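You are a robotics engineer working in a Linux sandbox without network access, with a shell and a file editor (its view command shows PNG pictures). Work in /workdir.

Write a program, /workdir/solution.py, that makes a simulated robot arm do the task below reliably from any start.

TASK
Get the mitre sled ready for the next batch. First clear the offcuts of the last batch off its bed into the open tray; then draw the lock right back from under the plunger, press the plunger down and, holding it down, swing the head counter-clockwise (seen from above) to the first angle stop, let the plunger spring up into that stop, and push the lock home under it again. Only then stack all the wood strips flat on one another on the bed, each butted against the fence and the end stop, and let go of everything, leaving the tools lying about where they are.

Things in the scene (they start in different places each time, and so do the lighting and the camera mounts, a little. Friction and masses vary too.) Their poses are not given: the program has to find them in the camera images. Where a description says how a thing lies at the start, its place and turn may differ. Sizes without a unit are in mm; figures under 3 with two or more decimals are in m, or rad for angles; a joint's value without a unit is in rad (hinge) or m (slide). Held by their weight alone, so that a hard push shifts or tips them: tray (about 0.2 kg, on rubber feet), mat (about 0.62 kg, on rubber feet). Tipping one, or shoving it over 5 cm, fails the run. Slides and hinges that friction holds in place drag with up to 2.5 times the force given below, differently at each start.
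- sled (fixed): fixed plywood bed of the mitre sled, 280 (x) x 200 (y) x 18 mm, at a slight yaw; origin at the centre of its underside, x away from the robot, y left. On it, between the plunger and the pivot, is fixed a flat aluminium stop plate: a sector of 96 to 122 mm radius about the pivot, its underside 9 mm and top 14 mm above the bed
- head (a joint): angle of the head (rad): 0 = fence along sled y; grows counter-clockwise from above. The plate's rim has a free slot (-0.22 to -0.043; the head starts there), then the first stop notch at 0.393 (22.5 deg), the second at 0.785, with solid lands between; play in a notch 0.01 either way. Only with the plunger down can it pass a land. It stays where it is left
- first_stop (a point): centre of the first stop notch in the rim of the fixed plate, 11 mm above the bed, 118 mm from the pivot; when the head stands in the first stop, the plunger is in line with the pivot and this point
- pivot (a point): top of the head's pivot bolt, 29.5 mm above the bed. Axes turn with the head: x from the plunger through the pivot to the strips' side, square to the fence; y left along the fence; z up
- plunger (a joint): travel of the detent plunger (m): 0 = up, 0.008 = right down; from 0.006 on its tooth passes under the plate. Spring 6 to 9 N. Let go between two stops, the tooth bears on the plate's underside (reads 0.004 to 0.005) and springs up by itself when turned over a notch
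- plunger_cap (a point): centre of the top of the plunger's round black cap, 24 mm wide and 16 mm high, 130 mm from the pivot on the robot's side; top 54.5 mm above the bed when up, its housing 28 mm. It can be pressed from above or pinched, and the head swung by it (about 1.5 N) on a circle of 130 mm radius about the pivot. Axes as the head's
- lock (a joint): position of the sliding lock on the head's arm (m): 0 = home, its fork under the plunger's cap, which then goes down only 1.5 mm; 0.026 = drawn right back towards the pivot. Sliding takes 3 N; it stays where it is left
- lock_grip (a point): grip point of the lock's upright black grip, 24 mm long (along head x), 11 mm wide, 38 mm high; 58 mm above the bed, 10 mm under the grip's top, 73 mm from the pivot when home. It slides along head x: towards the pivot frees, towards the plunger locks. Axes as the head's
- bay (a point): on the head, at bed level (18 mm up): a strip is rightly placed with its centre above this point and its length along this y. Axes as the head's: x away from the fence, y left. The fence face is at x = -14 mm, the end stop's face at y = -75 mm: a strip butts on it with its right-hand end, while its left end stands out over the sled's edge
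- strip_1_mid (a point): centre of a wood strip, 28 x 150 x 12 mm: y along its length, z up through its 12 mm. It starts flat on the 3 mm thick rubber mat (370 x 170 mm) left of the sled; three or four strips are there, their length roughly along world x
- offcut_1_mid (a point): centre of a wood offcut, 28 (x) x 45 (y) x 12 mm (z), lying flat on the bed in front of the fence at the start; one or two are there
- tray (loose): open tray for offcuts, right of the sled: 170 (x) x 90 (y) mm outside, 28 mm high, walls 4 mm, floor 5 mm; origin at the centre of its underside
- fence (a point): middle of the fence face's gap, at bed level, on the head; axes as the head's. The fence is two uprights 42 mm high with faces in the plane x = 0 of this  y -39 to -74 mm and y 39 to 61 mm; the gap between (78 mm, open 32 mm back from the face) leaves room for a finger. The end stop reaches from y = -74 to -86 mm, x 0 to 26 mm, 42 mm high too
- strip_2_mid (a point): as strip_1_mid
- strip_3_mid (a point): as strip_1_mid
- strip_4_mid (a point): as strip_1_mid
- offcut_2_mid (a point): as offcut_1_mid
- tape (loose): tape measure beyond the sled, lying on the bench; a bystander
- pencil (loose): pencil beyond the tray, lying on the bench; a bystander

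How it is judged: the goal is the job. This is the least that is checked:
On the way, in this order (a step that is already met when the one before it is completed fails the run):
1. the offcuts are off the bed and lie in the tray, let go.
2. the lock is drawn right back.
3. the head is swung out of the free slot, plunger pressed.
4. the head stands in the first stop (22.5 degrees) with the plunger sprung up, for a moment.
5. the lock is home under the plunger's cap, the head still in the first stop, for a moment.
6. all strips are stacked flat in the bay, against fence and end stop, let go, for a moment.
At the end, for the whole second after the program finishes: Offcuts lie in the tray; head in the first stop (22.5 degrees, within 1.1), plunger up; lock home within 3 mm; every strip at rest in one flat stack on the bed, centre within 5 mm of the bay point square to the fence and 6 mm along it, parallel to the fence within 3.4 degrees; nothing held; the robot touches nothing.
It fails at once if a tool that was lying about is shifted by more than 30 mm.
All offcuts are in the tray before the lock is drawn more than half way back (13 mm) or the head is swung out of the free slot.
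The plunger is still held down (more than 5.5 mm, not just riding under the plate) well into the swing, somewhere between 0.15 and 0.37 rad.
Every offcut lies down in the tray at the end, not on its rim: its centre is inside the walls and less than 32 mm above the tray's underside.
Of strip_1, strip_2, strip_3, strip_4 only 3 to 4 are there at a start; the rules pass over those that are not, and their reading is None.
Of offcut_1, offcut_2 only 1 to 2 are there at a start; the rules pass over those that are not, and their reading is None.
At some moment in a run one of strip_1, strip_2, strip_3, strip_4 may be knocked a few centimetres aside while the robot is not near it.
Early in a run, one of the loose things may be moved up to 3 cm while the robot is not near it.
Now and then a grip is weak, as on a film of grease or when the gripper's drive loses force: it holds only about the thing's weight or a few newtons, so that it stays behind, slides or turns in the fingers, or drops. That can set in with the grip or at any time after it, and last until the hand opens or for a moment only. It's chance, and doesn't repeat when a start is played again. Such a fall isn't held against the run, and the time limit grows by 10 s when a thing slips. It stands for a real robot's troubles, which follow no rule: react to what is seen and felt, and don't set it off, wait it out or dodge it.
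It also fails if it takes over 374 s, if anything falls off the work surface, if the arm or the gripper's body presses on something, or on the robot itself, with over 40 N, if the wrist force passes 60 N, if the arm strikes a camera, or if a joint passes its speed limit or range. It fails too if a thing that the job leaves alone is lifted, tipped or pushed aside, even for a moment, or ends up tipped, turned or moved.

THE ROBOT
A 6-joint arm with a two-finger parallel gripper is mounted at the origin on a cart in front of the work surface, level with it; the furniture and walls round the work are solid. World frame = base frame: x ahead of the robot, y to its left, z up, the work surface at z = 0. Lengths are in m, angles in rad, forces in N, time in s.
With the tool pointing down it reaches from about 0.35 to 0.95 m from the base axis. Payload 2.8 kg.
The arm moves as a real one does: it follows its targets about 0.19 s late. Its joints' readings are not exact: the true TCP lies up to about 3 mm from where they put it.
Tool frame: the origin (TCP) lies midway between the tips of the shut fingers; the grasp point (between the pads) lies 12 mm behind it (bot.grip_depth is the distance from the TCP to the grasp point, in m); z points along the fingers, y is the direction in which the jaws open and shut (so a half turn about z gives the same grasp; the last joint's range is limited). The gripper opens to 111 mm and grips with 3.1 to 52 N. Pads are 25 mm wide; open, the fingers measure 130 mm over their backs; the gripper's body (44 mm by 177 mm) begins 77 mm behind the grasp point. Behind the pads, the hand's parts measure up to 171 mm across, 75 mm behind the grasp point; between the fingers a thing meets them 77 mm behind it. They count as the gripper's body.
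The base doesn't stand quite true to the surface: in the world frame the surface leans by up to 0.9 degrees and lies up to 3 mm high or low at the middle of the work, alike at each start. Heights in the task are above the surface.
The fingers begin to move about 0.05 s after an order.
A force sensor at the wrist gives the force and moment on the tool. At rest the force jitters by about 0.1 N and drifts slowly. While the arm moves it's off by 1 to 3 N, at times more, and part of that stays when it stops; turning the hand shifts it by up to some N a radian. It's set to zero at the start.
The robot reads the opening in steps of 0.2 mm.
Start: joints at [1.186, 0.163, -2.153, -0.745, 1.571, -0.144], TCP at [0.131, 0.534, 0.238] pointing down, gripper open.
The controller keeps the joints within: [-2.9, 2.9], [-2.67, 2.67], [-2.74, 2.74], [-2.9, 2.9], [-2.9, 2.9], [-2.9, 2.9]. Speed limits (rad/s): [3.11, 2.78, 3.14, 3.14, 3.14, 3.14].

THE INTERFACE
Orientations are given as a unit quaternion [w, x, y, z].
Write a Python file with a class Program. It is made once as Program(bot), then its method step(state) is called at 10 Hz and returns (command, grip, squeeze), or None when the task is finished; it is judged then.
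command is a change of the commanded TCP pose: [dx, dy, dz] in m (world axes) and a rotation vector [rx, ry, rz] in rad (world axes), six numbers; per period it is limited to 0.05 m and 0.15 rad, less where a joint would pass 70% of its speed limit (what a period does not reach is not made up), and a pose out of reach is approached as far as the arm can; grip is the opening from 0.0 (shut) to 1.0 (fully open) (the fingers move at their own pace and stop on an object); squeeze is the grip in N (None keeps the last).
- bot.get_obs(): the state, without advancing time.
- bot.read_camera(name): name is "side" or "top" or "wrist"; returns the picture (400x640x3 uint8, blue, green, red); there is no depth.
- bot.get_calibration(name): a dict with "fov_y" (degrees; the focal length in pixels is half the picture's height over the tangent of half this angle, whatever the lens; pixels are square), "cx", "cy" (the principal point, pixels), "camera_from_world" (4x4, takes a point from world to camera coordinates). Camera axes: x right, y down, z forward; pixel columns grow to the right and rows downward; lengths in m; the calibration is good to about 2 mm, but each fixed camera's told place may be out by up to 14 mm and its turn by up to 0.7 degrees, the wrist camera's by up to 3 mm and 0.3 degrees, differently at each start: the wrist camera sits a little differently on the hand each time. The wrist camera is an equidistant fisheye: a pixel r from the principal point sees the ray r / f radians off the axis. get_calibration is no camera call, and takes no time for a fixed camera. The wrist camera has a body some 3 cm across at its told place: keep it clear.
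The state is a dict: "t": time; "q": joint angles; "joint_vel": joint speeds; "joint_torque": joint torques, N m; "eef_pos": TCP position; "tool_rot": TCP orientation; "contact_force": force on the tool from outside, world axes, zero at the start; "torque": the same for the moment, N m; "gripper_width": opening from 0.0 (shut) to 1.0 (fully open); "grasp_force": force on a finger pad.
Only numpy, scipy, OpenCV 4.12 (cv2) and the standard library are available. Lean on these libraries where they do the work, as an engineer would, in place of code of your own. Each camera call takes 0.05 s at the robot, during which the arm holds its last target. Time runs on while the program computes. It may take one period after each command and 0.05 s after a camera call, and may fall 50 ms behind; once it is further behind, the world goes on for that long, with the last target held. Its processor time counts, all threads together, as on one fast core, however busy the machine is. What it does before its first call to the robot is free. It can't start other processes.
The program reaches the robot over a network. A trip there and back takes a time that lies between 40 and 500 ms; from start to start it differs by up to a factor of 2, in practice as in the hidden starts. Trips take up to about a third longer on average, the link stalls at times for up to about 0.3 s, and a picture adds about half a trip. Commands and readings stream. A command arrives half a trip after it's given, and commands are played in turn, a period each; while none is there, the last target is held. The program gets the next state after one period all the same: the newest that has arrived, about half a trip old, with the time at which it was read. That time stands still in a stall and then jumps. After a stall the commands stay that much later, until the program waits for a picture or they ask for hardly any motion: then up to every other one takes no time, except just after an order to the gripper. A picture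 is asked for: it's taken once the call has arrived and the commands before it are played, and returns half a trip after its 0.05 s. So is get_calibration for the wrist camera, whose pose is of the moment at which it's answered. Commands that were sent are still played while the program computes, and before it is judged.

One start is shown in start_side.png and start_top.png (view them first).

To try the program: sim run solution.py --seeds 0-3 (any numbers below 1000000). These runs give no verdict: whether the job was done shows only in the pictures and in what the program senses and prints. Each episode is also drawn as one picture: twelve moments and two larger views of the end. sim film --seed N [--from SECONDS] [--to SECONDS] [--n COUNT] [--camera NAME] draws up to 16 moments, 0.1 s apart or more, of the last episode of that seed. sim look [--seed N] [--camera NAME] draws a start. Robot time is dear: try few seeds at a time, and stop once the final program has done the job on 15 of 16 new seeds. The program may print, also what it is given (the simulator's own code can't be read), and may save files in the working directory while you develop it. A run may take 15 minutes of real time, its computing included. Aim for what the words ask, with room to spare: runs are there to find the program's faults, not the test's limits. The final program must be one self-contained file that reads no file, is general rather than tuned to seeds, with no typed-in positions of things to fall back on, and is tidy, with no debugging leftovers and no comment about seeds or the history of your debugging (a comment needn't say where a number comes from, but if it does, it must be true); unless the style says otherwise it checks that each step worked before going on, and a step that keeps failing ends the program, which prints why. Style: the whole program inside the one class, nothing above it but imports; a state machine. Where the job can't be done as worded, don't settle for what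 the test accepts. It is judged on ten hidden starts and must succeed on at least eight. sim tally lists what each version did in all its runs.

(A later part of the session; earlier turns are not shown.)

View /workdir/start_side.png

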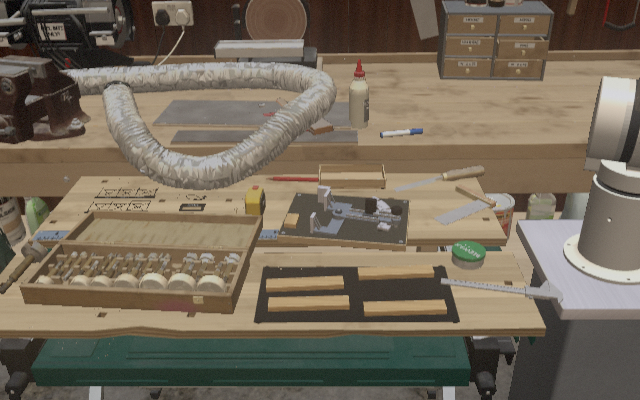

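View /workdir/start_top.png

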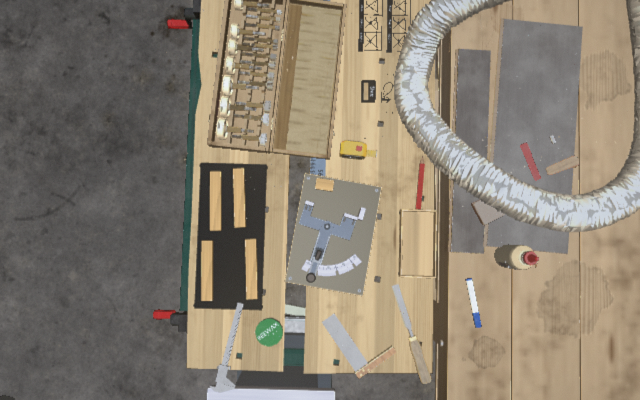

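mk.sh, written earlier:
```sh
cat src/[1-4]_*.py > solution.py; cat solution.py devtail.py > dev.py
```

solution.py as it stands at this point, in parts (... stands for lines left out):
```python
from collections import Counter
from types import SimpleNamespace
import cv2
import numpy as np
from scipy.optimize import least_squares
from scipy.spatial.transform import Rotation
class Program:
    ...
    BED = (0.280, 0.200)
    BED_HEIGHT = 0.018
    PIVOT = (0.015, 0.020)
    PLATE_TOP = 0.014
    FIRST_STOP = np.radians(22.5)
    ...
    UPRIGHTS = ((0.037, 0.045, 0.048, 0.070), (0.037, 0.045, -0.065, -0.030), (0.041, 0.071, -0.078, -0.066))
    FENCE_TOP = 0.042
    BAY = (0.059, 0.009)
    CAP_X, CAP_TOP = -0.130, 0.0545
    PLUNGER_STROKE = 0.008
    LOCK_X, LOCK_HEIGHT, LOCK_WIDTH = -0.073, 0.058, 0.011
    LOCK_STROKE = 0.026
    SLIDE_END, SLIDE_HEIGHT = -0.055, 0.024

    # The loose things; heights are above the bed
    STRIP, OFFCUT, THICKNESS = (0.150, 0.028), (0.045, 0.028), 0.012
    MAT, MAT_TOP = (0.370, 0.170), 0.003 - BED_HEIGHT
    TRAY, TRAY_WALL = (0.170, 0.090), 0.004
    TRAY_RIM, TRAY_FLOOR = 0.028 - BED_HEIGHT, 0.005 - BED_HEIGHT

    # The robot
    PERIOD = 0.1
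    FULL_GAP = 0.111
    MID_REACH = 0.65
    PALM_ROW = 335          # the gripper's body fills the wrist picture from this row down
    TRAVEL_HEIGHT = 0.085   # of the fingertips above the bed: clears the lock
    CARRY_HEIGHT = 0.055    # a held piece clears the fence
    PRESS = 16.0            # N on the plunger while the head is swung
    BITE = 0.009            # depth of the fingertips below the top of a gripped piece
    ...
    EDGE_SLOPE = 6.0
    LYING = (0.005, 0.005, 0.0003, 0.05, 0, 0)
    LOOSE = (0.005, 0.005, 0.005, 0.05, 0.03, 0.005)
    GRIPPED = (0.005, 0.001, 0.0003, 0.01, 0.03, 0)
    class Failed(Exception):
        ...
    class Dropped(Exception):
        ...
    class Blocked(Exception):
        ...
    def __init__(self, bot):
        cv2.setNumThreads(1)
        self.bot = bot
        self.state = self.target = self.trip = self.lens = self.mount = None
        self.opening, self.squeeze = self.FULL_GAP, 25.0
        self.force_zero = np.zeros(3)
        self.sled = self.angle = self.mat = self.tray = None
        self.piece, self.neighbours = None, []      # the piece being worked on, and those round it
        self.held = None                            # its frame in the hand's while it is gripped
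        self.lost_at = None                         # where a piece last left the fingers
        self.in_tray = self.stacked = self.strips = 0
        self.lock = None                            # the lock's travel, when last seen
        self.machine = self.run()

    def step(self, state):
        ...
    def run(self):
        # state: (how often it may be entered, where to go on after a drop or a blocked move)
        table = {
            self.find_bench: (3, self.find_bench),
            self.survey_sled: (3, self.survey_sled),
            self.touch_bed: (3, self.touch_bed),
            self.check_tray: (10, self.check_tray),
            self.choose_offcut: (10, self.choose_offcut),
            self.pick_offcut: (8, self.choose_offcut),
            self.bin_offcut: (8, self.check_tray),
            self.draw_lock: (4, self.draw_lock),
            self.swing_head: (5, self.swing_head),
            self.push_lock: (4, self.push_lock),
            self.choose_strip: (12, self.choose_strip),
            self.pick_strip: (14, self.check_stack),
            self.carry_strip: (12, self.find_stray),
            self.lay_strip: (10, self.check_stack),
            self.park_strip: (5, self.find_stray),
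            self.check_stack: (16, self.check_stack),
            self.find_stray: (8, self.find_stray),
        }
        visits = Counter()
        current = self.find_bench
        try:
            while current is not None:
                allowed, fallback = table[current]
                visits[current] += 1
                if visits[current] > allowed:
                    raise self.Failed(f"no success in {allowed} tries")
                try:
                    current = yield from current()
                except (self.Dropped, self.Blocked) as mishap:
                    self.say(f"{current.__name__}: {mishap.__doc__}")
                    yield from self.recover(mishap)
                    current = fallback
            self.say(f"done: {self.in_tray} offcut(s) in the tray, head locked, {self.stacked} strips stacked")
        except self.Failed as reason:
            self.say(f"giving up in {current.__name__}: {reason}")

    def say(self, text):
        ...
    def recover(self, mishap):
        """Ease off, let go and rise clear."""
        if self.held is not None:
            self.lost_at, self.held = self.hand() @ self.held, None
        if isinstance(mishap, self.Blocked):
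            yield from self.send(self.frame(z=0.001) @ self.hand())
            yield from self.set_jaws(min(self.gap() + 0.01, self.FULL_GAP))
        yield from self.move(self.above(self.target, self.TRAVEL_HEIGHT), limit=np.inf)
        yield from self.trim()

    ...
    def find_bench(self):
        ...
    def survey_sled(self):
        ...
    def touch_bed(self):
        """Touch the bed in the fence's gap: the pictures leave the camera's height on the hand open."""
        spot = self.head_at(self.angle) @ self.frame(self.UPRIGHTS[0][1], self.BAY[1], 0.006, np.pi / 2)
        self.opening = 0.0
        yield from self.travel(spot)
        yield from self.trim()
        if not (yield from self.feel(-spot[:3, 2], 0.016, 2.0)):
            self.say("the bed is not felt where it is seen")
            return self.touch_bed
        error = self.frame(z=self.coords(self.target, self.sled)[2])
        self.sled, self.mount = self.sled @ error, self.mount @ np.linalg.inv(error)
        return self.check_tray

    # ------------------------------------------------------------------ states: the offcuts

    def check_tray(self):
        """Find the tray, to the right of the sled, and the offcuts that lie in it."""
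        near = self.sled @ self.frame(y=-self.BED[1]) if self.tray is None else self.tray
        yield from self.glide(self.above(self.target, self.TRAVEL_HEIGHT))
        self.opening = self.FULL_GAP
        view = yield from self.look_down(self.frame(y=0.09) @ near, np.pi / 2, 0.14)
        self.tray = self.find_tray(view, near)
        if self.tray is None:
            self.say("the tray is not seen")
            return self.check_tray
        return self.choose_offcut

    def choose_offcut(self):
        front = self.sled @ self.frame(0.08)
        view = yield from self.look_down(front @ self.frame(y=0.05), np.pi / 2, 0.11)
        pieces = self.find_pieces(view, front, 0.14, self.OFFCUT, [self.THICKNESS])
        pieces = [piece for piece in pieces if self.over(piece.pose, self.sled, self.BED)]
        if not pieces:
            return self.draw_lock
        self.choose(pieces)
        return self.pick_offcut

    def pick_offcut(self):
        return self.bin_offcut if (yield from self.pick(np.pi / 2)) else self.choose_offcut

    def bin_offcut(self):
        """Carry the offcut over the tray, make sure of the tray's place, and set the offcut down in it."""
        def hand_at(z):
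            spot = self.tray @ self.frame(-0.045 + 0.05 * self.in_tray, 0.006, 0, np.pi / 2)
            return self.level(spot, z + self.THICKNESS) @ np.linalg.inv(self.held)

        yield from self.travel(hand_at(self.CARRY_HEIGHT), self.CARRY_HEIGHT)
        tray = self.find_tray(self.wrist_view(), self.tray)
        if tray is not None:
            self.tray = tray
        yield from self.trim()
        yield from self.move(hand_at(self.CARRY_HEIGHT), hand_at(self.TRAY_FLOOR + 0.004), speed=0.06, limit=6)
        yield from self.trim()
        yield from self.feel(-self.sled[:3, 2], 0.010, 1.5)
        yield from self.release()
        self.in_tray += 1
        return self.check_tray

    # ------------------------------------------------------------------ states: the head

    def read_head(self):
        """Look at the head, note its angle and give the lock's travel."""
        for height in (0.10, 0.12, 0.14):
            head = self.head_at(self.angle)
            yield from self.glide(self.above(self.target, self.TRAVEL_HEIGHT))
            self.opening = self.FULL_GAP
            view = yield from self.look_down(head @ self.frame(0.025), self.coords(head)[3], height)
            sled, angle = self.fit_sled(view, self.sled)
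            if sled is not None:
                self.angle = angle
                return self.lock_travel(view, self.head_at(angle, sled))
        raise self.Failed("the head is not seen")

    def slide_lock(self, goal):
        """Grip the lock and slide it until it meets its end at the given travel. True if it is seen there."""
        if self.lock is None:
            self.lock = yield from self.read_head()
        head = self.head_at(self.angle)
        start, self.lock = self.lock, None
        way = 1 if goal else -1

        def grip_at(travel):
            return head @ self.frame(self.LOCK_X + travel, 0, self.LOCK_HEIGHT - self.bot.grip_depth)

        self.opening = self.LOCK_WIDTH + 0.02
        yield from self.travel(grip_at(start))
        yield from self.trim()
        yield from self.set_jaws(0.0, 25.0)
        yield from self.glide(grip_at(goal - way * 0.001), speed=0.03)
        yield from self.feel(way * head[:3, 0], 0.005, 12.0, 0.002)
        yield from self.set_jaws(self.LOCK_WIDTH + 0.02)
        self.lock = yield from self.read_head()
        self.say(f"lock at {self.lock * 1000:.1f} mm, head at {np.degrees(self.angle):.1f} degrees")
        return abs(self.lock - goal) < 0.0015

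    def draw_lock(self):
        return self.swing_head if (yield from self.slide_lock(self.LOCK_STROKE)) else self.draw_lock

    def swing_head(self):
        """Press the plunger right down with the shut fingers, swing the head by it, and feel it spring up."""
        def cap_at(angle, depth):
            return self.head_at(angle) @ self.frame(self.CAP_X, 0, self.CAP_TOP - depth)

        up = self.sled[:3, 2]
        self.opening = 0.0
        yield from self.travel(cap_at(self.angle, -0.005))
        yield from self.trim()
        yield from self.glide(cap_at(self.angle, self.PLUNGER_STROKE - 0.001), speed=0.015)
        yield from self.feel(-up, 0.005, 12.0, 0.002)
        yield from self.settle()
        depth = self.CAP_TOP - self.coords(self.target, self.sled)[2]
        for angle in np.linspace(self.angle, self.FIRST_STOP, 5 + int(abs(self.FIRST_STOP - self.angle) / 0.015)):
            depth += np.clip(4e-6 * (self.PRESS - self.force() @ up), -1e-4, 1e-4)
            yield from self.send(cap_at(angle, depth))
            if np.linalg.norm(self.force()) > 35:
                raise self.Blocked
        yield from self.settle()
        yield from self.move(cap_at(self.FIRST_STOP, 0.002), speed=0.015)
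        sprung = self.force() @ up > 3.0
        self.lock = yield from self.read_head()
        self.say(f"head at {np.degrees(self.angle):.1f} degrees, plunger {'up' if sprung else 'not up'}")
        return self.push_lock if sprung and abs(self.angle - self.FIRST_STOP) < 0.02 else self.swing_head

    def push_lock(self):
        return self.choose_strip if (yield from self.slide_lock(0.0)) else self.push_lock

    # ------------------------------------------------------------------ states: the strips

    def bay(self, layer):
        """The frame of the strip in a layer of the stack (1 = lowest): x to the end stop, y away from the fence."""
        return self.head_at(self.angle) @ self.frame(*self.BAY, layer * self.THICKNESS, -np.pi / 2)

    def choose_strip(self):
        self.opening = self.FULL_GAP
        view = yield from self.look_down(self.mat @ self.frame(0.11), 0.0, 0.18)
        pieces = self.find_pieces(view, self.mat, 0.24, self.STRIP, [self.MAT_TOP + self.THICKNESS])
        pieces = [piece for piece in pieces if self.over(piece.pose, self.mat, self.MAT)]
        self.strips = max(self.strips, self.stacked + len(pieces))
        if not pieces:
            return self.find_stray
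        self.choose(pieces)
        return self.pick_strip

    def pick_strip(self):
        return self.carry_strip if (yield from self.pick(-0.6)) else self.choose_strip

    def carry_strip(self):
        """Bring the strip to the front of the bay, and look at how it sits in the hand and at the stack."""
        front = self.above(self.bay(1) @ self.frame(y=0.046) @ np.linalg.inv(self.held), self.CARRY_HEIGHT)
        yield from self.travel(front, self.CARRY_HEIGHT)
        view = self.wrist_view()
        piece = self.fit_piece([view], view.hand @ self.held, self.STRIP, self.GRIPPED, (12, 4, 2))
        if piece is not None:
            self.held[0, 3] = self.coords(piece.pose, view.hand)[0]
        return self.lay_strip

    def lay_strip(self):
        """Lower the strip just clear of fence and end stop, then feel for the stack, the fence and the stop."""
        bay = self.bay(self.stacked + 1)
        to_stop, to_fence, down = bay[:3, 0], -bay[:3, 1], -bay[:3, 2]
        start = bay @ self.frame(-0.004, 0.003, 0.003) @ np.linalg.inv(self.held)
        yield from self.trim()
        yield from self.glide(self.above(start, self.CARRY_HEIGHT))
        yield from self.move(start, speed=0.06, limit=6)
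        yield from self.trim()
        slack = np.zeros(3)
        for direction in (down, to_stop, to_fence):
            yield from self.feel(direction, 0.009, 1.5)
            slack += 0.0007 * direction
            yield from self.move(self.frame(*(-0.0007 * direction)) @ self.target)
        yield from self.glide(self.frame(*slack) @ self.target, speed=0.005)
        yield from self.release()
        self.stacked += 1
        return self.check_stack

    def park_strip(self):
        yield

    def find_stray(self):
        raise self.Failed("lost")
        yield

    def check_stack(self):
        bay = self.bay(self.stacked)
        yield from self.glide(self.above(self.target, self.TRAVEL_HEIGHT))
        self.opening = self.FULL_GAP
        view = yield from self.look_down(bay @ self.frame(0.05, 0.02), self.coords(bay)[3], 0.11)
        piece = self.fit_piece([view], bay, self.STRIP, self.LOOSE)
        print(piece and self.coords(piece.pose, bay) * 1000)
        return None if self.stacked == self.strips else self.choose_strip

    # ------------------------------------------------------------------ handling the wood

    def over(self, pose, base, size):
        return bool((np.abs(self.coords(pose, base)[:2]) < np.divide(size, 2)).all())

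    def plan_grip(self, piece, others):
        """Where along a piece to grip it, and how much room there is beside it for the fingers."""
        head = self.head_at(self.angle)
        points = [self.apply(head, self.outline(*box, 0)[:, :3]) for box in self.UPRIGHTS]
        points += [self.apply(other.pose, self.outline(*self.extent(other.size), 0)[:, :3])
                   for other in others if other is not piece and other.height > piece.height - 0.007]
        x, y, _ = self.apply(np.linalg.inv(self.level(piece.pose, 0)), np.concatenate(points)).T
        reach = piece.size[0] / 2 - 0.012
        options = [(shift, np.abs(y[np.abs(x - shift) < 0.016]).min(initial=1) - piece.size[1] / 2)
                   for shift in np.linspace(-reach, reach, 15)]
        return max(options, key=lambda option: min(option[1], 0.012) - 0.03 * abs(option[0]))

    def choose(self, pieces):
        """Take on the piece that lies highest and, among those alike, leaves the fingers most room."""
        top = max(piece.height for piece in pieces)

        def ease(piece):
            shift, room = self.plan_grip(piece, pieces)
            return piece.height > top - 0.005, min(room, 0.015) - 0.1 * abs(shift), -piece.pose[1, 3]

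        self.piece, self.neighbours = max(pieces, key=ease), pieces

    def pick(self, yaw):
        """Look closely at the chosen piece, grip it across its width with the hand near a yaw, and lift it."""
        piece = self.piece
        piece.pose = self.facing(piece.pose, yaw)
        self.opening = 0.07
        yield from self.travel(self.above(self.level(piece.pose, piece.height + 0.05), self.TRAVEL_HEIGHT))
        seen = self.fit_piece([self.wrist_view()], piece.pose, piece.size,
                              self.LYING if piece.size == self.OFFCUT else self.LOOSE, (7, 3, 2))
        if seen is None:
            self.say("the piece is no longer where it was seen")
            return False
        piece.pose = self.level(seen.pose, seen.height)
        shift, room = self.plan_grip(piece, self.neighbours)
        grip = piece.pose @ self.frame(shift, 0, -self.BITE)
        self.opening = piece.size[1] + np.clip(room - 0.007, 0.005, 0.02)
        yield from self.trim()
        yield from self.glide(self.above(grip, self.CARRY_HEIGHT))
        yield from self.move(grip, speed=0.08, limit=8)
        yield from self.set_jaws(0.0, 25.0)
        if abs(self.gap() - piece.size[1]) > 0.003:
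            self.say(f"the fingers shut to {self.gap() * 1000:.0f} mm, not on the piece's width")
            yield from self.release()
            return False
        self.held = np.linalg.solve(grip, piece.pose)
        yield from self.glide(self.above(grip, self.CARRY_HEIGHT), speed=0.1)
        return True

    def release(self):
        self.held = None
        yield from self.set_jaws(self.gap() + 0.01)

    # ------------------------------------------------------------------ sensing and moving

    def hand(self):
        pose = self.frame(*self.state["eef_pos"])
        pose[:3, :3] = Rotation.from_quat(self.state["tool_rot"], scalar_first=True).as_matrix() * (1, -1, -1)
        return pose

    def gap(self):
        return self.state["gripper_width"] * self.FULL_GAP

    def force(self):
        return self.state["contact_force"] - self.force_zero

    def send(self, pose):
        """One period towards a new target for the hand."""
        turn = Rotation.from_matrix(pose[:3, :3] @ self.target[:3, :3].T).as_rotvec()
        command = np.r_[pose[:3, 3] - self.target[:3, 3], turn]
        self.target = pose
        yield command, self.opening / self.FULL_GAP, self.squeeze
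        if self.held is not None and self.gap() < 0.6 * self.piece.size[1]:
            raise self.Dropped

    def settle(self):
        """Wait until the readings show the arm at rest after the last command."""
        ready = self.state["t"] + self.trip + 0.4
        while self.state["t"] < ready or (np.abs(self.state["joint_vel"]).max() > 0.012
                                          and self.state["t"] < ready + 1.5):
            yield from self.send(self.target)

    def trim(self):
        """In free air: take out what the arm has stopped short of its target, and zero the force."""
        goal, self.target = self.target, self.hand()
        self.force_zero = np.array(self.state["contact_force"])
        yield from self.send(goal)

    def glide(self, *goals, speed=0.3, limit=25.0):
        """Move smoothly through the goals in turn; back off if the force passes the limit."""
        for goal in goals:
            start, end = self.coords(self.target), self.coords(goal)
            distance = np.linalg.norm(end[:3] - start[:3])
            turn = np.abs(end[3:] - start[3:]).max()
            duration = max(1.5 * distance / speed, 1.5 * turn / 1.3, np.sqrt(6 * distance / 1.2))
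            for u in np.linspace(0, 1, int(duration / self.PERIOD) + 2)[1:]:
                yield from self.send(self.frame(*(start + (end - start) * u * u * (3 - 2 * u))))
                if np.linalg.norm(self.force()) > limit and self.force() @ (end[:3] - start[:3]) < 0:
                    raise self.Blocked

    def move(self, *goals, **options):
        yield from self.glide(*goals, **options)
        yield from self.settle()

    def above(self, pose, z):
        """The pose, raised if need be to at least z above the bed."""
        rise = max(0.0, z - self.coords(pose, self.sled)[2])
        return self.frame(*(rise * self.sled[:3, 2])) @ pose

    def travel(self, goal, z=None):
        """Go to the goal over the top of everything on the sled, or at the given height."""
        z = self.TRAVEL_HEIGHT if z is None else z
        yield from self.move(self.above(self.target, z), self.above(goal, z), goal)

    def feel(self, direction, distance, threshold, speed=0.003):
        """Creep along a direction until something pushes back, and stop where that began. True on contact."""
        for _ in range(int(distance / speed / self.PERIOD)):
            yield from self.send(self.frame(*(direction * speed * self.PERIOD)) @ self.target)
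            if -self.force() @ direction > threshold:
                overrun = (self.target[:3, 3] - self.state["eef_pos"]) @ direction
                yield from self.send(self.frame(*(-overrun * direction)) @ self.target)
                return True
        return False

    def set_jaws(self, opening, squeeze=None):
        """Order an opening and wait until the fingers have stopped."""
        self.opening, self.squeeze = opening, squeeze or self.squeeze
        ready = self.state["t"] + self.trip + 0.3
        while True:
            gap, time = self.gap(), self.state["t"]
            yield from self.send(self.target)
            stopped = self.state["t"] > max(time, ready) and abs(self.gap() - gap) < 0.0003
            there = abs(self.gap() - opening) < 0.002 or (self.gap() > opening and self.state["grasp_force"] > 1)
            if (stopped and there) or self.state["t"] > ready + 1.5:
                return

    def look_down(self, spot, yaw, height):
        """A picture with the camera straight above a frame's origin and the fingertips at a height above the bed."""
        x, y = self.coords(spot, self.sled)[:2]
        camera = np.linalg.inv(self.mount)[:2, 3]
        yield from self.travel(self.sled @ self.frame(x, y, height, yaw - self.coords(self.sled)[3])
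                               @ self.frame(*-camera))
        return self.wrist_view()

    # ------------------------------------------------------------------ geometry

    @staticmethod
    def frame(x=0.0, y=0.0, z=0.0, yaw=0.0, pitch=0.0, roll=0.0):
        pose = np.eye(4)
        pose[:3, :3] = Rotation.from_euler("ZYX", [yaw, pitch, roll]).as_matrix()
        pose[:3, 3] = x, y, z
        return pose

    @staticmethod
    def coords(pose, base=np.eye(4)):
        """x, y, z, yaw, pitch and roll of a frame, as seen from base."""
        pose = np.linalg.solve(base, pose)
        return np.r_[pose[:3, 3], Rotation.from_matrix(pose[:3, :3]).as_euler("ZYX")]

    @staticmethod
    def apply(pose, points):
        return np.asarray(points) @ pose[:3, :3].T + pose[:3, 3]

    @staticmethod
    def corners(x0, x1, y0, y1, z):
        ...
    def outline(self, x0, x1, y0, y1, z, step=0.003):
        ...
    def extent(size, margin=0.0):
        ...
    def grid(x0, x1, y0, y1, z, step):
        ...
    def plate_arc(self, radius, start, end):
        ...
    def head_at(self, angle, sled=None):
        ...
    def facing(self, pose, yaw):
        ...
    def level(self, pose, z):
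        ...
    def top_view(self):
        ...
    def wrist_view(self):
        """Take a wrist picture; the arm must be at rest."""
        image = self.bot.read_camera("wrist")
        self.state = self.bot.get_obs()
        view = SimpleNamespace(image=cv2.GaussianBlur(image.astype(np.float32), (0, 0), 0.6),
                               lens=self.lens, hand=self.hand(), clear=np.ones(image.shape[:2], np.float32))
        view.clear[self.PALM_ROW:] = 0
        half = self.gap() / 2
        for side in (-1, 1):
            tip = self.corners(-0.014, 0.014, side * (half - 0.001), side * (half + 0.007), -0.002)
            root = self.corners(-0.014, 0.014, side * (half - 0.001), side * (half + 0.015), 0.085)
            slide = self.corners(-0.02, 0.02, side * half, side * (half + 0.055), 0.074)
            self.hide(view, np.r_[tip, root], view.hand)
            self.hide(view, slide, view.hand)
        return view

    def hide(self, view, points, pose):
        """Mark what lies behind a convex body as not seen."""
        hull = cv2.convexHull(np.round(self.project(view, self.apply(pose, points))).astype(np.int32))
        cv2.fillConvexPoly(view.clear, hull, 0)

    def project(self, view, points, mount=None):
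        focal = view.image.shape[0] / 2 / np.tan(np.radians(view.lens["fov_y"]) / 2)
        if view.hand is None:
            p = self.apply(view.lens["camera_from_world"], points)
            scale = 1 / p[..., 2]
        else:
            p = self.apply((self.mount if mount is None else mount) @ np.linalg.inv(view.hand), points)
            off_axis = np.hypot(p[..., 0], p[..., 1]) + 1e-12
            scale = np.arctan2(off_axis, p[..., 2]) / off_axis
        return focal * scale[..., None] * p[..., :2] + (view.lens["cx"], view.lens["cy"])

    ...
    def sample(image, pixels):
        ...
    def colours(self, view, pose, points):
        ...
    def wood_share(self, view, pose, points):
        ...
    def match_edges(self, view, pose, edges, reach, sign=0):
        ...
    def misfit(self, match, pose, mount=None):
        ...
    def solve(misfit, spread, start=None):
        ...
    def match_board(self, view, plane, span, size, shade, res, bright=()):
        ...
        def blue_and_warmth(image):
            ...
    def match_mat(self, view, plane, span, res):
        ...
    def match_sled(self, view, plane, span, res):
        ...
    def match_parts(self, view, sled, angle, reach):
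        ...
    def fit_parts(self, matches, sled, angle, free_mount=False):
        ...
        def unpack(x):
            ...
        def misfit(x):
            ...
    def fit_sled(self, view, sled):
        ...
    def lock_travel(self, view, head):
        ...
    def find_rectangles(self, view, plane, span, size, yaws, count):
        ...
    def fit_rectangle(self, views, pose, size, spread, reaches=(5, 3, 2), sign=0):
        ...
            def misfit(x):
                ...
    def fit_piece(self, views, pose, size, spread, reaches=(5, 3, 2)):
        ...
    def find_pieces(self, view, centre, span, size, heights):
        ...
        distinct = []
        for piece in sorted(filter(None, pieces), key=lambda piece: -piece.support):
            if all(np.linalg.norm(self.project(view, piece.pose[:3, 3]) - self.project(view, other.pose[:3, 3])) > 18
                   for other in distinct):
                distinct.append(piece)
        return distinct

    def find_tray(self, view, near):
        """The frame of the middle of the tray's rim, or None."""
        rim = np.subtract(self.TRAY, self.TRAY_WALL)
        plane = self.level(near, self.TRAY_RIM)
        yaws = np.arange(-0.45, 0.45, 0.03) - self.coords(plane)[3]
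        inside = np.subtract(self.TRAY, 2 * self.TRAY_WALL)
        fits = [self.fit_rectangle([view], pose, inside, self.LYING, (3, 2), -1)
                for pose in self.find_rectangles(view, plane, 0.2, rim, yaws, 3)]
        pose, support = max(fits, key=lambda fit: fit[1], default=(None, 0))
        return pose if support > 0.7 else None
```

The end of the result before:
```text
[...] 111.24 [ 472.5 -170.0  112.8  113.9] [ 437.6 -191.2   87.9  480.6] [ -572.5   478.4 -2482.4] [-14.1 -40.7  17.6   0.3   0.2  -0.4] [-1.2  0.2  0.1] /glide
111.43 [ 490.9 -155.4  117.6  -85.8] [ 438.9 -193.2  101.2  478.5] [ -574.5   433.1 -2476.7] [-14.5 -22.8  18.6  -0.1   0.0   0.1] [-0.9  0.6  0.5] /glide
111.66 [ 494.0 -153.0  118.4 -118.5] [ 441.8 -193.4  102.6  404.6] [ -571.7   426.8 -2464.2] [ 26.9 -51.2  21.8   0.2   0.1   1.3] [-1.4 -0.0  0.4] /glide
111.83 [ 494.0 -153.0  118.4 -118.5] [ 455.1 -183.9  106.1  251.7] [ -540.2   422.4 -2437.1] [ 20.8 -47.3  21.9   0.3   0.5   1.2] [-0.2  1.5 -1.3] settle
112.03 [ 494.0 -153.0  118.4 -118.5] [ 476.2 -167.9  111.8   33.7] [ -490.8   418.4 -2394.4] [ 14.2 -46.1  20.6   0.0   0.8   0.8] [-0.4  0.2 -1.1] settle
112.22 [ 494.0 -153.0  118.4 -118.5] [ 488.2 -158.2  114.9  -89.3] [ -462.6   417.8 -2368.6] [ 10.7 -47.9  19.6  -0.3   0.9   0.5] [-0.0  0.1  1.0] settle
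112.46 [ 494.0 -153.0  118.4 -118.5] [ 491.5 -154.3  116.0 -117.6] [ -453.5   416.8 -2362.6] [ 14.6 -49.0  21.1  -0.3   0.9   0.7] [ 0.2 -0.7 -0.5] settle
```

```bash
cd /workdir; cat > ed.py <<'E'
class F:
    def __init__(s,n):
        import glob; s.n=glob.glob(f'/workdir/src/{n}_*')[0]; s.s=open(s.n).read()
    def r(s,a,b):
        assert a in s.s,a; s.s=s.s.replace(a,b); s.w(); return s
    def cut(s,a,b,t):
        i=s.s.index(a); j=len(s.s) if b is None else s.s.index(b,i); s.s=s.s[:i]+t+s.s[j:]; s.w(); return s
    def w(s): open(s.n,'w').write(s.s)
E
python3 - <<'E'
from ed import F
m=F(3)
m.cut('    def trim','    def glide','''    def tare(self):
        """At rest in free air: zero the force, and make up any motion that the controller has left out."""
        self.force_zero = np.array(self.state["contact_force"])
        error = np.abs(self.coords(self.hand(), self.target))
        if error[:3].max() > 0.004 or error[3:].max() > 0.02:
            goal, self.target = self.target, self.hand()
            yield from self.move(goal)

''')
m.cut('    def feel','    def set_jaws','''    def feel(self, direction, distance, threshold, speed=0.002):
        """Creep along a direction until something pushes back. True on contact."""
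        for _ in range(int(distance / speed / self.PERIOD)):
            if -self.force() @ direction > threshold:
                return True
            yield from self.send(self.frame(*(direction * speed * self.PERIOD)) @ self.target)
        return False

    def seat(self, goal, directions):
        """Creep along all directions at once, each until it is felt to bear near the goal, or is well past it."""
        directions = np.array(directions)
        for _ in range(50):
            push = -directions @ self.force()
            short = directions @ (goal[:3, 3] - self.state["eef_pos"])
            directions = directions[(push < np.where(short < 0.0012, 1.5, 8.0)) & (short > -0.003)]
            if not len(directions):
                break
            yield from self.send(self.frame(*(directions.sum(0) * 0.002 * self.PERIOD)) @ self.target)

''')
m.r('''        x, y = self.coords(spot, self.sled)[:2]
''','''        yield from self.glide(self.above(self.target, self.TRAVEL_HEIGHT))
        self.opening = self.FULL_GAP
        x, y = self.coords(spot, self.sled)[:2]
''')
m.r('''            for u in np.linspace(0, 1, int(duration / self.PERIOD) + 2)[1:]:''','''            for u in np.linspace(0, 1, int(duration / self.PERIOD + 1.9))[1:]:''')
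v=F(4)
v.r('''side * (half + 0.055), 0.074)''','''side * (half + 0.035), 0.08)''').r("slide = self.corners(-0.02, 0.02,","slide = self.corners(-0.016, 0.016,")
v.r('''    def project(self''','''    def hide_box(self, view, pose, box, z0, z1):
        self.hide(view, np.r_[self.corners(*box, z0), self.corners(*box, z1)], pose)

    def project(self''')
v.r('''    def find_tray(''','''    def read_stack(self, view):
        """How many strips lie stacked against fence and end stop; None if any wood on the bed is out of place."""
        layers, support = 0, 0.0
        for layer in range(1, 5):
            piece = self.fit_piece([view], self.bay(layer), self.STRIP, self.STACKED)
            if piece is not None and piece.support > support:
                if (np.abs(self.coords(piece.pose, self.bay(layer))[:4]) < self.SEATED).all():
                    layers, support = layer, piece.support
        if layers:
            self.hide_box(view, self.bay(0), self.extent(self.STRIP, 0.004), 0, layers * self.THICKNESS)
        for box in self.UPRIGHTS:
            self.hide_box(view, self.head_at(self.angle), box, 0, self.FENCE_TOP)
        bed = self.grid(0, *self.extent(self.BED, -0.006)[1:], 0, 0.001)
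        return layers if self.wood_share(view, self.sled, bed) < 0.01 else None

    def find_tray(''')
F(1).r("    GRIPPED =","    STACKED = (0.005, 0.005, 0.002, 0.05, 0.002, 0)\n    ASKEW = (0.01, 0.01, 0.01, 0.1, 0.1, 0.05)\n    GRIPPED =").r("\n    # The robot\n","    SEATED = (0.0035, 0.003, 0.005, 0.03)   # a stacked strip's greatest error along, across, up and in yaw\n\n    # The robot\n")
s=F(2)
s.r("self.trim()","self.tare()")
s.r('''            yield from self.send(self.frame(z=0.001) @ self.hand())
''','''            yield from self.send(self.frame(*(0.003 * self.force() / np.linalg.norm(self.force()))) @ self.hand())
''')
s.r("self.BAY[1], 0.006,","self.BAY[1], 0.005,").r("error = self.frame(z=self.coords(self.target, self.sled)[2])","error = self.frame(z=self.coords(self.hand(), self.sled)[2])")
s.r("self.in_tray = self.stacked = self.strips = 0","""self.taken_from = None                      # where a strip last left the mat
        self.reference = None                       # a picture of the bench before anything could fall on it
        self.binned = []                            # the offcuts seen in the tray
        self.offcuts = self.in_tray = self.strips = self.stacked = 0""")
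s.cut("    def check_tray",None,'''    def check_tray(self):
        """Find the tray, to the right of the sled, and the offcuts that lie in it."""
        near = self.sled @ self.frame(y=-self.BED[1]) if self.tray is None else self.tray
        view = yield from self.look_down(self.frame(y=0.085) @ near, np.pi / 2, 0.15)
        tray = self.find_tray(view, near)
        if tray is None:
            self.say("the tray is not seen")
            self.tray = self.frame(-0.01, 0.01) @ near
            return self.check_tray
        self.tray, self.reference = tray, self.reference or view
        pieces = self.find_pieces(view, tray, 0.12, self.OFFCUT, [self.TRAY_FLOOR + self.THICKNESS])
        self.binned = [piece for piece in pieces if self.lies_in_tray(piece)]
        self.in_tray = min(max(self.in_tray, len(self.binned)), self.offcuts)
        return self.choose_offcut

    def lies_in_tray(self, piece):
        corners = self.apply(np.linalg.solve(self.tray, piece.pose), self.corners(*self.extent(piece.size), 0))
        return (np.abs(corners[:, :2]) < np.divide(self.TRAY, 2) - 0.002).all()

    def choose_offcut(self):
        front = self.sled @ self.frame(0.08)
        view = yield from self.look_down(front @ self.frame(y=0.05), np.pi / 2, 0.11)
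        pieces = self.find_pieces(view, front, 0.14, self.OFFCUT, [self.THICKNESS])
        pieces = [piece for piece in pieces if self.over(piece.pose, self.sled, self.BED)]
        self.offcuts = max(self.offcuts, self.in_tray + len(pieces), 1)
        if pieces:
            self.choose(pieces)
            return self.pick_offcut
        return self.draw_lock if self.in_tray == self.offcuts else self.find_lost_offcut

    def find_lost_offcut(self):
        pieces = yield from self.search(self.sled @ self.frame(0.12), self.OFFCUT)
        binned = [piece for piece in pieces if self.lies_in_tray(piece)]
        astray = [piece for piece in pieces if not self.lies_in_tray(piece)]
        self.in_tray = min(max(self.in_tray, len(binned)), self.offcuts)
        if not astray or self.in_tray == self.offcuts:
            return self.choose_offcut
        self.choose(astray)
        return self.pick_offcut

    def pick_offcut(self):
        return self.bin_offcut if (yield from self.pick(0.6)) else self.choose_offcut

    def bin_offcut(self):
        """Carry the offcut over the tray, make sure of the tray's place, and set the offcut down in it."""
        taken = np.array([self.coords(piece.pose, self.tray)[0] for piece in self.binned])
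        slot = max(np.arange(-0.045, 0.05, 0.005), key=lambda x: np.abs(taken - x).min(initial=0.048))
        if len(taken) < self.in_tray:
            slot = 0.01

        def hand_at(z):
            spot = self.tray @ self.frame(slot, 0.006, 0, np.pi / 2)
            return self.level(spot, z + self.THICKNESS) @ np.linalg.inv(self.held)

        yield from self.travel(hand_at(self.CARRY_HEIGHT), self.CARRY_HEIGHT)
        view = self.wrist_view()
        self.hide_box(view, view.hand @ self.held, self.extent(self.OFFCUT, 0.003), -self.THICKNESS, 0)
        tray = self.find_tray(view, self.tray)
        if tray is not None:
            self.tray = tray
        yield from self.set_down(hand_at(self.TRAY_FLOOR))
        self.in_tray += 1
        return self.check_tray

    # ------------------------------------------------------------------ states: the head

    def read_head(self):
        """Look at the head, and note its angle and the lock's travel."""
        head = self.head_at(self.angle)
        for height in (0.10, 0.12, 0.14):
            view = yield from self.look_down(head @ self.frame(0.025), self.coords(head)[3], height)
            sled, angle = self.fit_sled(view, self.sled)
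            if sled is not None:
                self.angle, self.lock = angle, self.lock_travel(view, self.head_at(angle, sled))
                self.say(f"head at {np.degrees(angle):.1f} degrees, lock at {self.lock * 1000:.1f} mm")
                return
        raise self.Failed("the head is not seen")

    def slide_lock(self, goal):
        """Grip the lock and slide it until it meets its end at the given travel. True if it is seen there.

        In contact the joints lose some millimetres when they reverse, so the hand runs in the way it will push.
        """
        if self.lock is None:
            yield from self.read_head()
        head = self.head_at(self.angle)
        start, self.lock = self.lock, None
        way = 1 if goal else -1

        def grip_at(travel):
            return head @ self.frame(self.LOCK_X + travel, 0, self.LOCK_HEIGHT - self.bot.grip_depth)

        self.opening = self.LOCK_WIDTH + 0.02
        run_in = grip_at(start - way * 0.008)
        yield from self.glide(self.above(run_in, self.TRAVEL_HEIGHT), run_in)
        yield from self.move(grip_at(start), speed=0.015)
        yield from self.tare()
        yield from self.set_jaws(0.0, 14.0)
        yield from self.glide(grip_at(goal), speed=0.025, limit=35)
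        yield from self.feel(way * head[:3, 0], 0.009, 11.0, 0.003)
        yield from self.set_jaws(self.LOCK_WIDTH + 0.02)
        yield from self.read_head()
        return abs(self.lock - goal) < 0.0015

    def draw_lock(self):
        return self.swing_head if (yield from self.slide_lock(self.LOCK_STROKE)) else self.draw_lock

    def swing_head(self):
        """Press the plunger right down with the shut fingers, swing the head by it, and feel it spring up."""
        def cap_at(angle, depth, inward=0.0):
            return self.head_at(angle) @ self.frame(self.CAP_X + inward, 0, self.CAP_TOP - depth)

        def fingers():
            x, y, z = self.coords(self.hand(), self.head_at(0))[:3]
            return SimpleNamespace(angle=np.arctan2(-y, -x), height=z)

        if self.lock is None:
            yield from self.read_head()
        up, self.lock = self.sled[:3, 2], None
        self.opening, self.squeeze = 0.0, 25.0
        run_in = cap_at(self.angle - 0.06 * np.sign(self.FIRST_STOP - self.angle), -0.007)
        yield from self.glide(self.above(run_in, self.TRAVEL_HEIGHT), run_in)
        yield from self.move(cap_at(self.angle, -0.004), speed=0.015)
        yield from self.tare()
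        yield from self.glide(cap_at(self.angle, self.PLUNGER_STROKE), speed=0.015)
        if not (yield from self.feel(-up, 0.006, 11.0, 0.0012)):
            self.say("the plunger is not felt to go right down")
            return self.swing_head
        yield from self.settle()
        pressed = fingers()
        if pressed.height > self.CAP_TOP - 0.005:
            self.say("the lock still holds the plunger up")
            return self.draw_lock

        # Keep up the pressure and yield along the arm; then make up what the fingers have fallen short.
        angle, depth, inward = self.angle, self.CAP_TOP - self.coords(self.target, self.sled)[2], 0.0
        for _ in range(6):
            rest = self.FIRST_STOP - self.angle - (fingers().angle - pressed.angle)
            if abs(rest) < 0.003:
                break
            for angle in np.linspace(angle, angle + 0.98 * rest, 3 + int(abs(rest) / 0.012))[1:]:
                depth += np.clip(4e-6 * (self.PRESS - self.force() @ up), -1e-4, 1e-4)
                inward += np.clip(1.5e-5 * self.force() @ self.target[:3, 0], -2e-4, 2e-4)
                yield from self.send(cap_at(angle, depth, inward))
                if np.linalg.norm(self.force()) > 42:
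                    raise self.Blocked
            yield from self.settle()

        # The cap follows the fingers for its whole stroke only if the tooth has gone into the notch.
        bottom, sprung = fingers().height, self.force() @ up > 4.0
        for depth in np.arange(depth, -0.006, -0.0007):
            yield from self.send(cap_at(angle, depth, inward))
            if self.force() @ up < 2.0 and fingers().height < bottom + 0.0062:
                sprung = False
        self.angle = self.FIRST_STOP
        yield from self.read_head()
        if sprung and abs(self.angle - self.FIRST_STOP) < 0.016:
            return self.push_lock
        self.say("the plunger is not in the first stop")
        return self.swing_head

    def push_lock(self):
        self.reference = None
        return self.choose_strip if (yield from self.slide_lock(0.0)) else self.push_lock

    # ------------------------------------------------------------------ states: the strips

    def bay(self, layer):
        """The frame of the strip in a layer of the stack (1 = lowest): x to the end stop, y away from the fence."""
        return self.head_at(self.angle) @ self.frame(*self.BAY, layer * self.THICKNESS, -np.pi / 2)

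    def choose_strip(self):
        view = yield from self.look_down(self.mat @ self.frame(0.11), 0.0, 0.18)
        mat = self.match_mat(view, self.level(self.mat, self.MAT_TOP), 0.25, 0.003)
        if mat is not None:
            self.mat = mat
        self.reference = self.reference or view
        pieces = self.find_pieces(view, self.mat, 0.26, self.STRIP, [self.MAT_TOP + self.THICKNESS])
        pieces = [piece for piece in pieces if self.over(piece.pose, self.mat, self.MAT)]
        self.strips = int(np.clip(max(self.strips, self.stacked + len(pieces)), 3, 4))
        if not pieces:
            return self.find_lost_strip
        self.choose(pieces)
        return self.pick_strip

    def find_lost_strip(self):
        pieces = yield from self.search(self.mat, self.STRIP)
        seats = [self.coords(piece.pose, self.bay(max(1, round(piece.height / self.THICKNESS)))) for piece in pieces]
        astray = [piece for piece, seat in zip(pieces, seats)
                  if (np.abs([*seat[:3], np.sin(seat[3])]) > self.SEATED).any()]
        if not astray and self.tidy:
            return self.check_stack
        if not pieces:
            return self.check_stack
        self.choose(astray or pieces, pieces)
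        return self.pick_strip

    def pick_strip(self):
        on_mat = self.over(self.piece.pose, self.mat, self.MAT)
        if not (yield from self.pick(-0.6)):
            return self.choose_strip if on_mat else self.check_stack
        if on_mat:
            self.taken_from = self.piece.pose
        return self.carry_strip

    def carry_strip(self):
        """Bring the strip to the front of the bay, and look at how it sits in the hand and at the stack."""
        front = self.bay(1) @ self.frame(y=0.046)
        yield from self.travel(self.above(front @ np.linalg.inv(self.held), self.CARRY_HEIGHT), self.CARRY_HEIGHT)
        view = self.wrist_view()
        piece = self.fit_piece([view], view.hand @ self.held, self.STRIP, self.GRIPPED, (12, 4, 2))
        square = piece is not None and abs(self.coords(piece.pose, view.hand)[4]) < 0.05
        if square:
            self.held[0, 3] = self.coords(piece.pose, view.hand)[0]
        self.hide_box(view, view.hand @ self.held, self.extent(self.STRIP, 0.004), -self.THICKNESS, 0)
        layers = self.read_stack(view)
        if square and layers is None:
            self.say("the stack is out of order")
            return self.park_strip
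        if not square or abs(self.held[0, 3]) > 0.02:
            self.say("the strip is not held square by its middle: setting it down to grip it afresh")
            yield from self.set_down(front @ np.linalg.inv(self.held))
            return self.check_stack
        self.stacked = layers
        return self.lay_strip

    def lay_strip(self):
        """Lower the strip just clear of fence and end stop, then butt it against both and set it down."""
        bay = self.bay(self.stacked + 1)
        to_stop, to_fence, down = bay[:3, 0], -bay[:3, 1], -bay[:3, 2]
        goal = bay @ np.linalg.inv(self.held)
        start = goal @ self.frame(-0.004, 0.004, 0.004)
        yield from self.tare()
        yield from self.glide(self.above(start, self.CARRY_HEIGHT))
        yield from self.move(start, speed=0.05, limit=6)
        yield from self.tare()
        yield from self.seat(goal, [to_stop, to_fence, 0.7 * down])
        yield from self.release()
        return self.check_stack

    def park_strip(self):
        spot = self.level(self.taken_from, self.MAT_TOP + self.THICKNESS) @ np.linalg.inv(self.held)
        yield from self.travel(self.above(spot, self.CARRY_HEIGHT), self.CARRY_HEIGHT)
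        yield from self.set_down(spot)
        return self.check_stack

    def check_stack(self):
        bay = self.bay(0)
        view = yield from self.look_down(bay @ self.frame(0.05, 0.03), self.coords(bay)[3], 0.11)
        layers = self.read_stack(view)
        self.tidy = layers is not None
        if not self.tidy:
            self.say("a strip on the bed is out of place")
            self.lost_at = bay
            return self.find_lost_strip
        self.stacked = layers
        self.say(f"{layers} of {self.strips} strips stacked")
        return None if layers >= self.strips else self.choose_strip

    # ------------------------------------------------------------------ handling the wood

    def over(self, pose, base, size):
        return (np.abs(self.coords(pose, base)[:2]) < np.divide(size, 2)).all()

    def search(self, home, size):
        """Find pieces that lie anyhow, from two sides, round where one was lost or else round their home."""
        centre, self.lost_at = self.level(home if self.lost_at is None else self.lost_at, 0), None
        views = []
        for x, y in ((0.07, -0.03), (0.11, 0.04)):
            views.append((yield from self.look_down(self.frame(x, y) @ centre, 0.0, 0.15)))
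        heights = self.THICKNESS * np.arange(-0.4, 4, 1.3)
        pieces = [self.fit_piece(views, piece.pose, size, self.ASKEW)
                  for piece in self.find_pieces(views[0], centre, 0.2, size, heights)]
        return [piece for piece in pieces if piece is not None and piece.height > self.MAT_TOP + 0.004]

    def plan_grip(self, piece, others):
        """Where along a piece to grip it, and how much room there is beside it for the fingers."""
        head = self.head_at(self.angle)
        points = [self.apply(head, self.outline(*box, 0)[:, :3]) for box in self.UPRIGHTS]
        points += [self.apply(other.pose, self.outline(*self.extent(other.size), 0)[:, :3])
                   for other in others if other is not piece and other.height > piece.height - 0.007]
        x, y, _ = self.apply(np.linalg.inv(self.level(piece.pose, 0)), np.concatenate(points)).T
        reach = piece.size[0] / 2 - 0.012
        options = [(shift, np.abs(y[np.abs(x - shift) < 0.016]).min(initial=1) - piece.size[1] / 2)
                   for shift in np.linspace(-reach, reach, 15)]
        return max(options, key=lambda option: min(option[1], 0.012) - 0.03 * abs(option[0]))

    def choose(self, pieces, neighbours=None):
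        """Take on the piece that lies highest and, among those alike, leaves the fingers most room."""
        top = max(piece.height for piece in pieces)
        self.neighbours = neighbours or pieces

        def ease(piece):
            shift, room = self.plan_grip(piece, self.neighbours)
            return piece.height > top - 0.005, min(room, 0.015) - 0.1 * abs(shift), -piece.pose[1, 3]

        self.piece = max(pieces, key=ease)

    def pick(self, yaw):
        """Look closely at the chosen piece, grip it across its width with the hand near a yaw, and lift it."""
        piece = self.piece
        piece.pose = self.facing(piece.pose, yaw)
        self.opening = 0.07
        yield from self.travel(self.above(self.level(piece.pose, piece.height + 0.05), self.TRAVEL_HEIGHT))
        seen = self.fit_piece([self.wrist_view()], piece.pose, piece.size,
                              self.LYING if piece.size == self.OFFCUT else self.LOOSE, (7, 3, 2))
        if seen is None:
            self.say("the piece is no longer where it was seen")
            return False
        pitch = self.coords(seen.pose, self.sled)[4]
        piece.pose = self.level(seen.pose, seen.height) @ self.frame(pitch=pitch if abs(pitch) > 0.05 else 0)
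        shift, room = self.plan_grip(piece, self.neighbours)
        grip = piece.pose @ self.frame(shift, 0, -self.BITE)
        self.opening = piece.size[1] + np.clip(room - 0.007, 0.005, 0.02)
        yield from self.tare()
        yield from self.glide(self.above(grip @ self.frame(z=0.03), self.CARRY_HEIGHT))
        yield from self.move(grip, speed=0.06, limit=6)
        yield from self.set_jaws(0.0, 25.0)
        if abs(self.gap() - piece.size[1]) > 0.003:
            self.say(f"the fingers shut to {self.gap() * 1000:.0f} mm, not on the piece's width")
            yield from self.release()
            return False
        x, _, z = self.coords(piece.pose, self.hand())[:3]
        self.held = self.frame(x, 0, z)
        yield from self.glide(self.above(grip, self.CARRY_HEIGHT), speed=0.1)
        return True

    def set_down(self, goal):
        """From rest above it, lower the hand to about the goal, until the held piece is felt to bear, and let go."""
        yield from self.tare()
        yield from self.glide(self.above(goal, self.CARRY_HEIGHT))
        yield from self.move(goal @ self.frame(z=0.002), speed=0.06, limit=6)
        yield from self.seat(goal, [-self.sled[:3, 2]])
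        yield from self.release()

    def release(self):
        self.held = None
        yield from self.set_jaws(self.gap() + 0.014)

''')
s.r("self.find_stray","self.find_lost_strip").r("            self.pick_offcut: (","            self.find_lost_offcut: (4, self.choose_offcut),\n            self.pick_offcut: (").r("        self.machine =","        self.tidy = True                            # whether the stack was in order when last seen\n        self.machine =")
E
sh mk.sh; time sim run dev.py --seeds 0-2
```

```text
seed 0: ran (178.34 s, 1.82 s of it while the program computed)
  peaks (forces smoothed over 0.04 s; joint_speed as a share of its limit): {'wrist_N': 30.48, 'joint_speed': 0.41}
  printed:
    ID 45144 trip 0.37
      > 0.0 find_bench
      > 1.7 survey_sled
      > 13.4 touch_bed
       sled [ 541.  -158.7   18.    80.4    9.8   -6.2] -0.194 mount [ 2.6  1.8  1.7  0.6 -2.  -4.7]
      > 18.9 check_tray
      > 21.7 choose_offcut
      > 24.5 pick_offcut
         27.3 pick (array([-0.3,  0.2, -1.2,  1.4,  0. ,  0. ]), 10.1, 1.0)
      > 31.5 bin_offcut
      > 39.8 check_tray
      > 42.1 choose_offcut
      > 45.0 pick_offcut
         48.0 pick (array([-1.2,  0.5,  0.7, -3.8,  0. , -0. ]), 11.5, 1.0)
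      > 52.2 bin_offcut
      > 62.1 check_tray
      > 64.3 choose_offcut
      > 67.1 draw_lock
    [ 71.2 s] head at -11.3 degrees, lock at -0.5 mm
    [ 80.0 s] head at -11.3 degrees, lock at 24.3 mm
    [ 87.2 s] head at -11.3 degrees, lock at 24.3 mm
    [ 94.6 s] head at -11.2 degrees, lock at 24.5 mm
      > 94.0 swing_head
    [117.2 s] head at 23.0 degrees, lock at 25.0 mm
    [117.2 s] the plunger is not in the first stop
    [132.1 s] head at 23.3 degrees, lock at 25.0 mm
    [132.1 s] the plunger is not in the first stop
    [147.1 s] head at 23.0 degrees, lock at 25.0 mm
    [147.1 s] the plunger is not in the first stop
    [162.0 s] head at 23.4 degrees, lock at 25.0 mm
    [162.0 s] the plunger is not in the first stop
    [176.8 s] head at 23.0 degrees, lock at 24.8 mm
    [176.8 s] the plunger is not in the first stop
    [176.8 s] giving up in swing_head: no success in 5 tries
      > 176.2 
seed 1: ran (144.86 s, 2.06 s of it while the program computed)
  peaks (forces smoothed over 0.04 s; joint_speed as a share of its limit): {'wrist_N': 30.35, 'joint_speed': 0.41}
  printed:
    ID 76888 trip 0.24
      > 0.0 find_bench
      > 1.4 survey_sled
      > 12.5 touch_bed
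       sled [ 555.2 -151.    17.5    9.3    7.8    1.7] -0.188 mount [ 2.2 -1.2  1.5  1.7 -1.9 -1.2]
      > 17.6 check_tray
      > 20.3 choose_offcut
      > 22.6 pick_offcut
         24.7 pick (array([-0.4,  0.1, -0.1, -1.3,  0. , -0. ]), 11.3, 1.0)
      > 28.6 bin_offcut
      > 37.4 check_tray
      > 39.5 choose_offcut
      > 42.0 pick_offcut
         44.3 pick (array([-1.2, -0.3, -0.1, -7.8,  0. ,  0. ]), 10.8, 1.0)
      > 48.4 bin_offcut
      > 57.5 check_tray
      > 59.6 choose_offcut
      > 62.2 draw_lock
    [ 65.8 s] head at -11.0 degrees, lock at -0.5 mm
    [ 73.9 s] head at -10.6 degrees, lock at 25.0 mm
      > 73.4 swing_head
    [ 91.1 s] head at 21.9 degrees, lock at 25.3 mm
    [ 91.1 s] the plunger is not in the first stop
    [104.4 s] head at 23.0 degrees, lock at 25.0 mm
    [104.4 s] the plunger is not in the first stop
    [117.3 s] head at 23.0 degrees, lock at 25.0 mm
    [117.3 s] the plunger is not in the first stop
    [130.2 s] head at 23.0 degrees, lock at 25.0 mm
    [130.2 s] the plunger is not in the first stop
    [143.3 s] head at 23.0 degrees, lock at 25.0 mm
    [143.3 s] the plunger is not in the first stop
    [143.3 s] giving up in swing_head: no success in 5 tries
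      > 142.8 
seed 2: ran (136.24 s, 1.41 s of it while the program computed)
  peaks (forces smoothed over 0.04 s; joint_speed as a share of its limit): {'wrist_N': 27.57, 'joint_speed': 0.42}
  printed:
    ID 66824 trip 0.39
      > 0.0 find_bench
      > 1.7 survey_sled
      > 13.7 touch_bed
       sled [ 531.8 -162.6   18.  -170.     9.    -8.3] -0.111 mount [ 3.2  1.6  3.1  0.9 -0.5  0.7]
      > 18.6 check_tray
      > 21.3 choose_offcut
      > 23.9 pick_offcut
         26.7 pick (array([-0.1,  0.4,  0.2, -0.5,  0. ,  0. ]), 12.2, 1.0)
      > 30.9 bin_offcut
      > 40.7 check_tray
      > 42.9 choose_offcut
      > 45.7 draw_lock
    [ 50.1 s] head at -6.3 degrees, lock at 0.3 mm
    [ 58.9 s] head at -6.4 degrees, lock at 25.3 mm
      > 58.2 swing_head
    [ 76.6 s] head at 22.3 degrees, lock at 25.0 mm
    [ 76.6 s] the plunger is not in the first stop
    [ 90.3 s] head at 22.8 degrees, lock at 25.3 mm
    [ 90.3 s] the plunger is not in the first stop
    [105.7 s] head at 23.0 degrees, lock at 25.3 mm
    [105.7 s] the plunger is not in the first stop
    [121.4 s] head at 22.8 degrees, lock at 25.0 mm
    [121.4 s] the plunger is not in the first stop
    [134.6 s] head at 23.1 degrees, lock at 25.0 mm
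    [134.6 s] the plunger is not in the first stop
    [134.6 s] giving up in swing_head: no success in 5 tries
      > 134.1 
seed 0 drawn, picture: /workdir/pics/film_8_0.png
seed 1 drawn, picture: /workdir/pics/film_8_1.png
seed 2 drawn, picture: /workdir/pics/film_8_2.png
3 run

real	3m47.185s
user	0m0.034s
sys	0m0.006s
```

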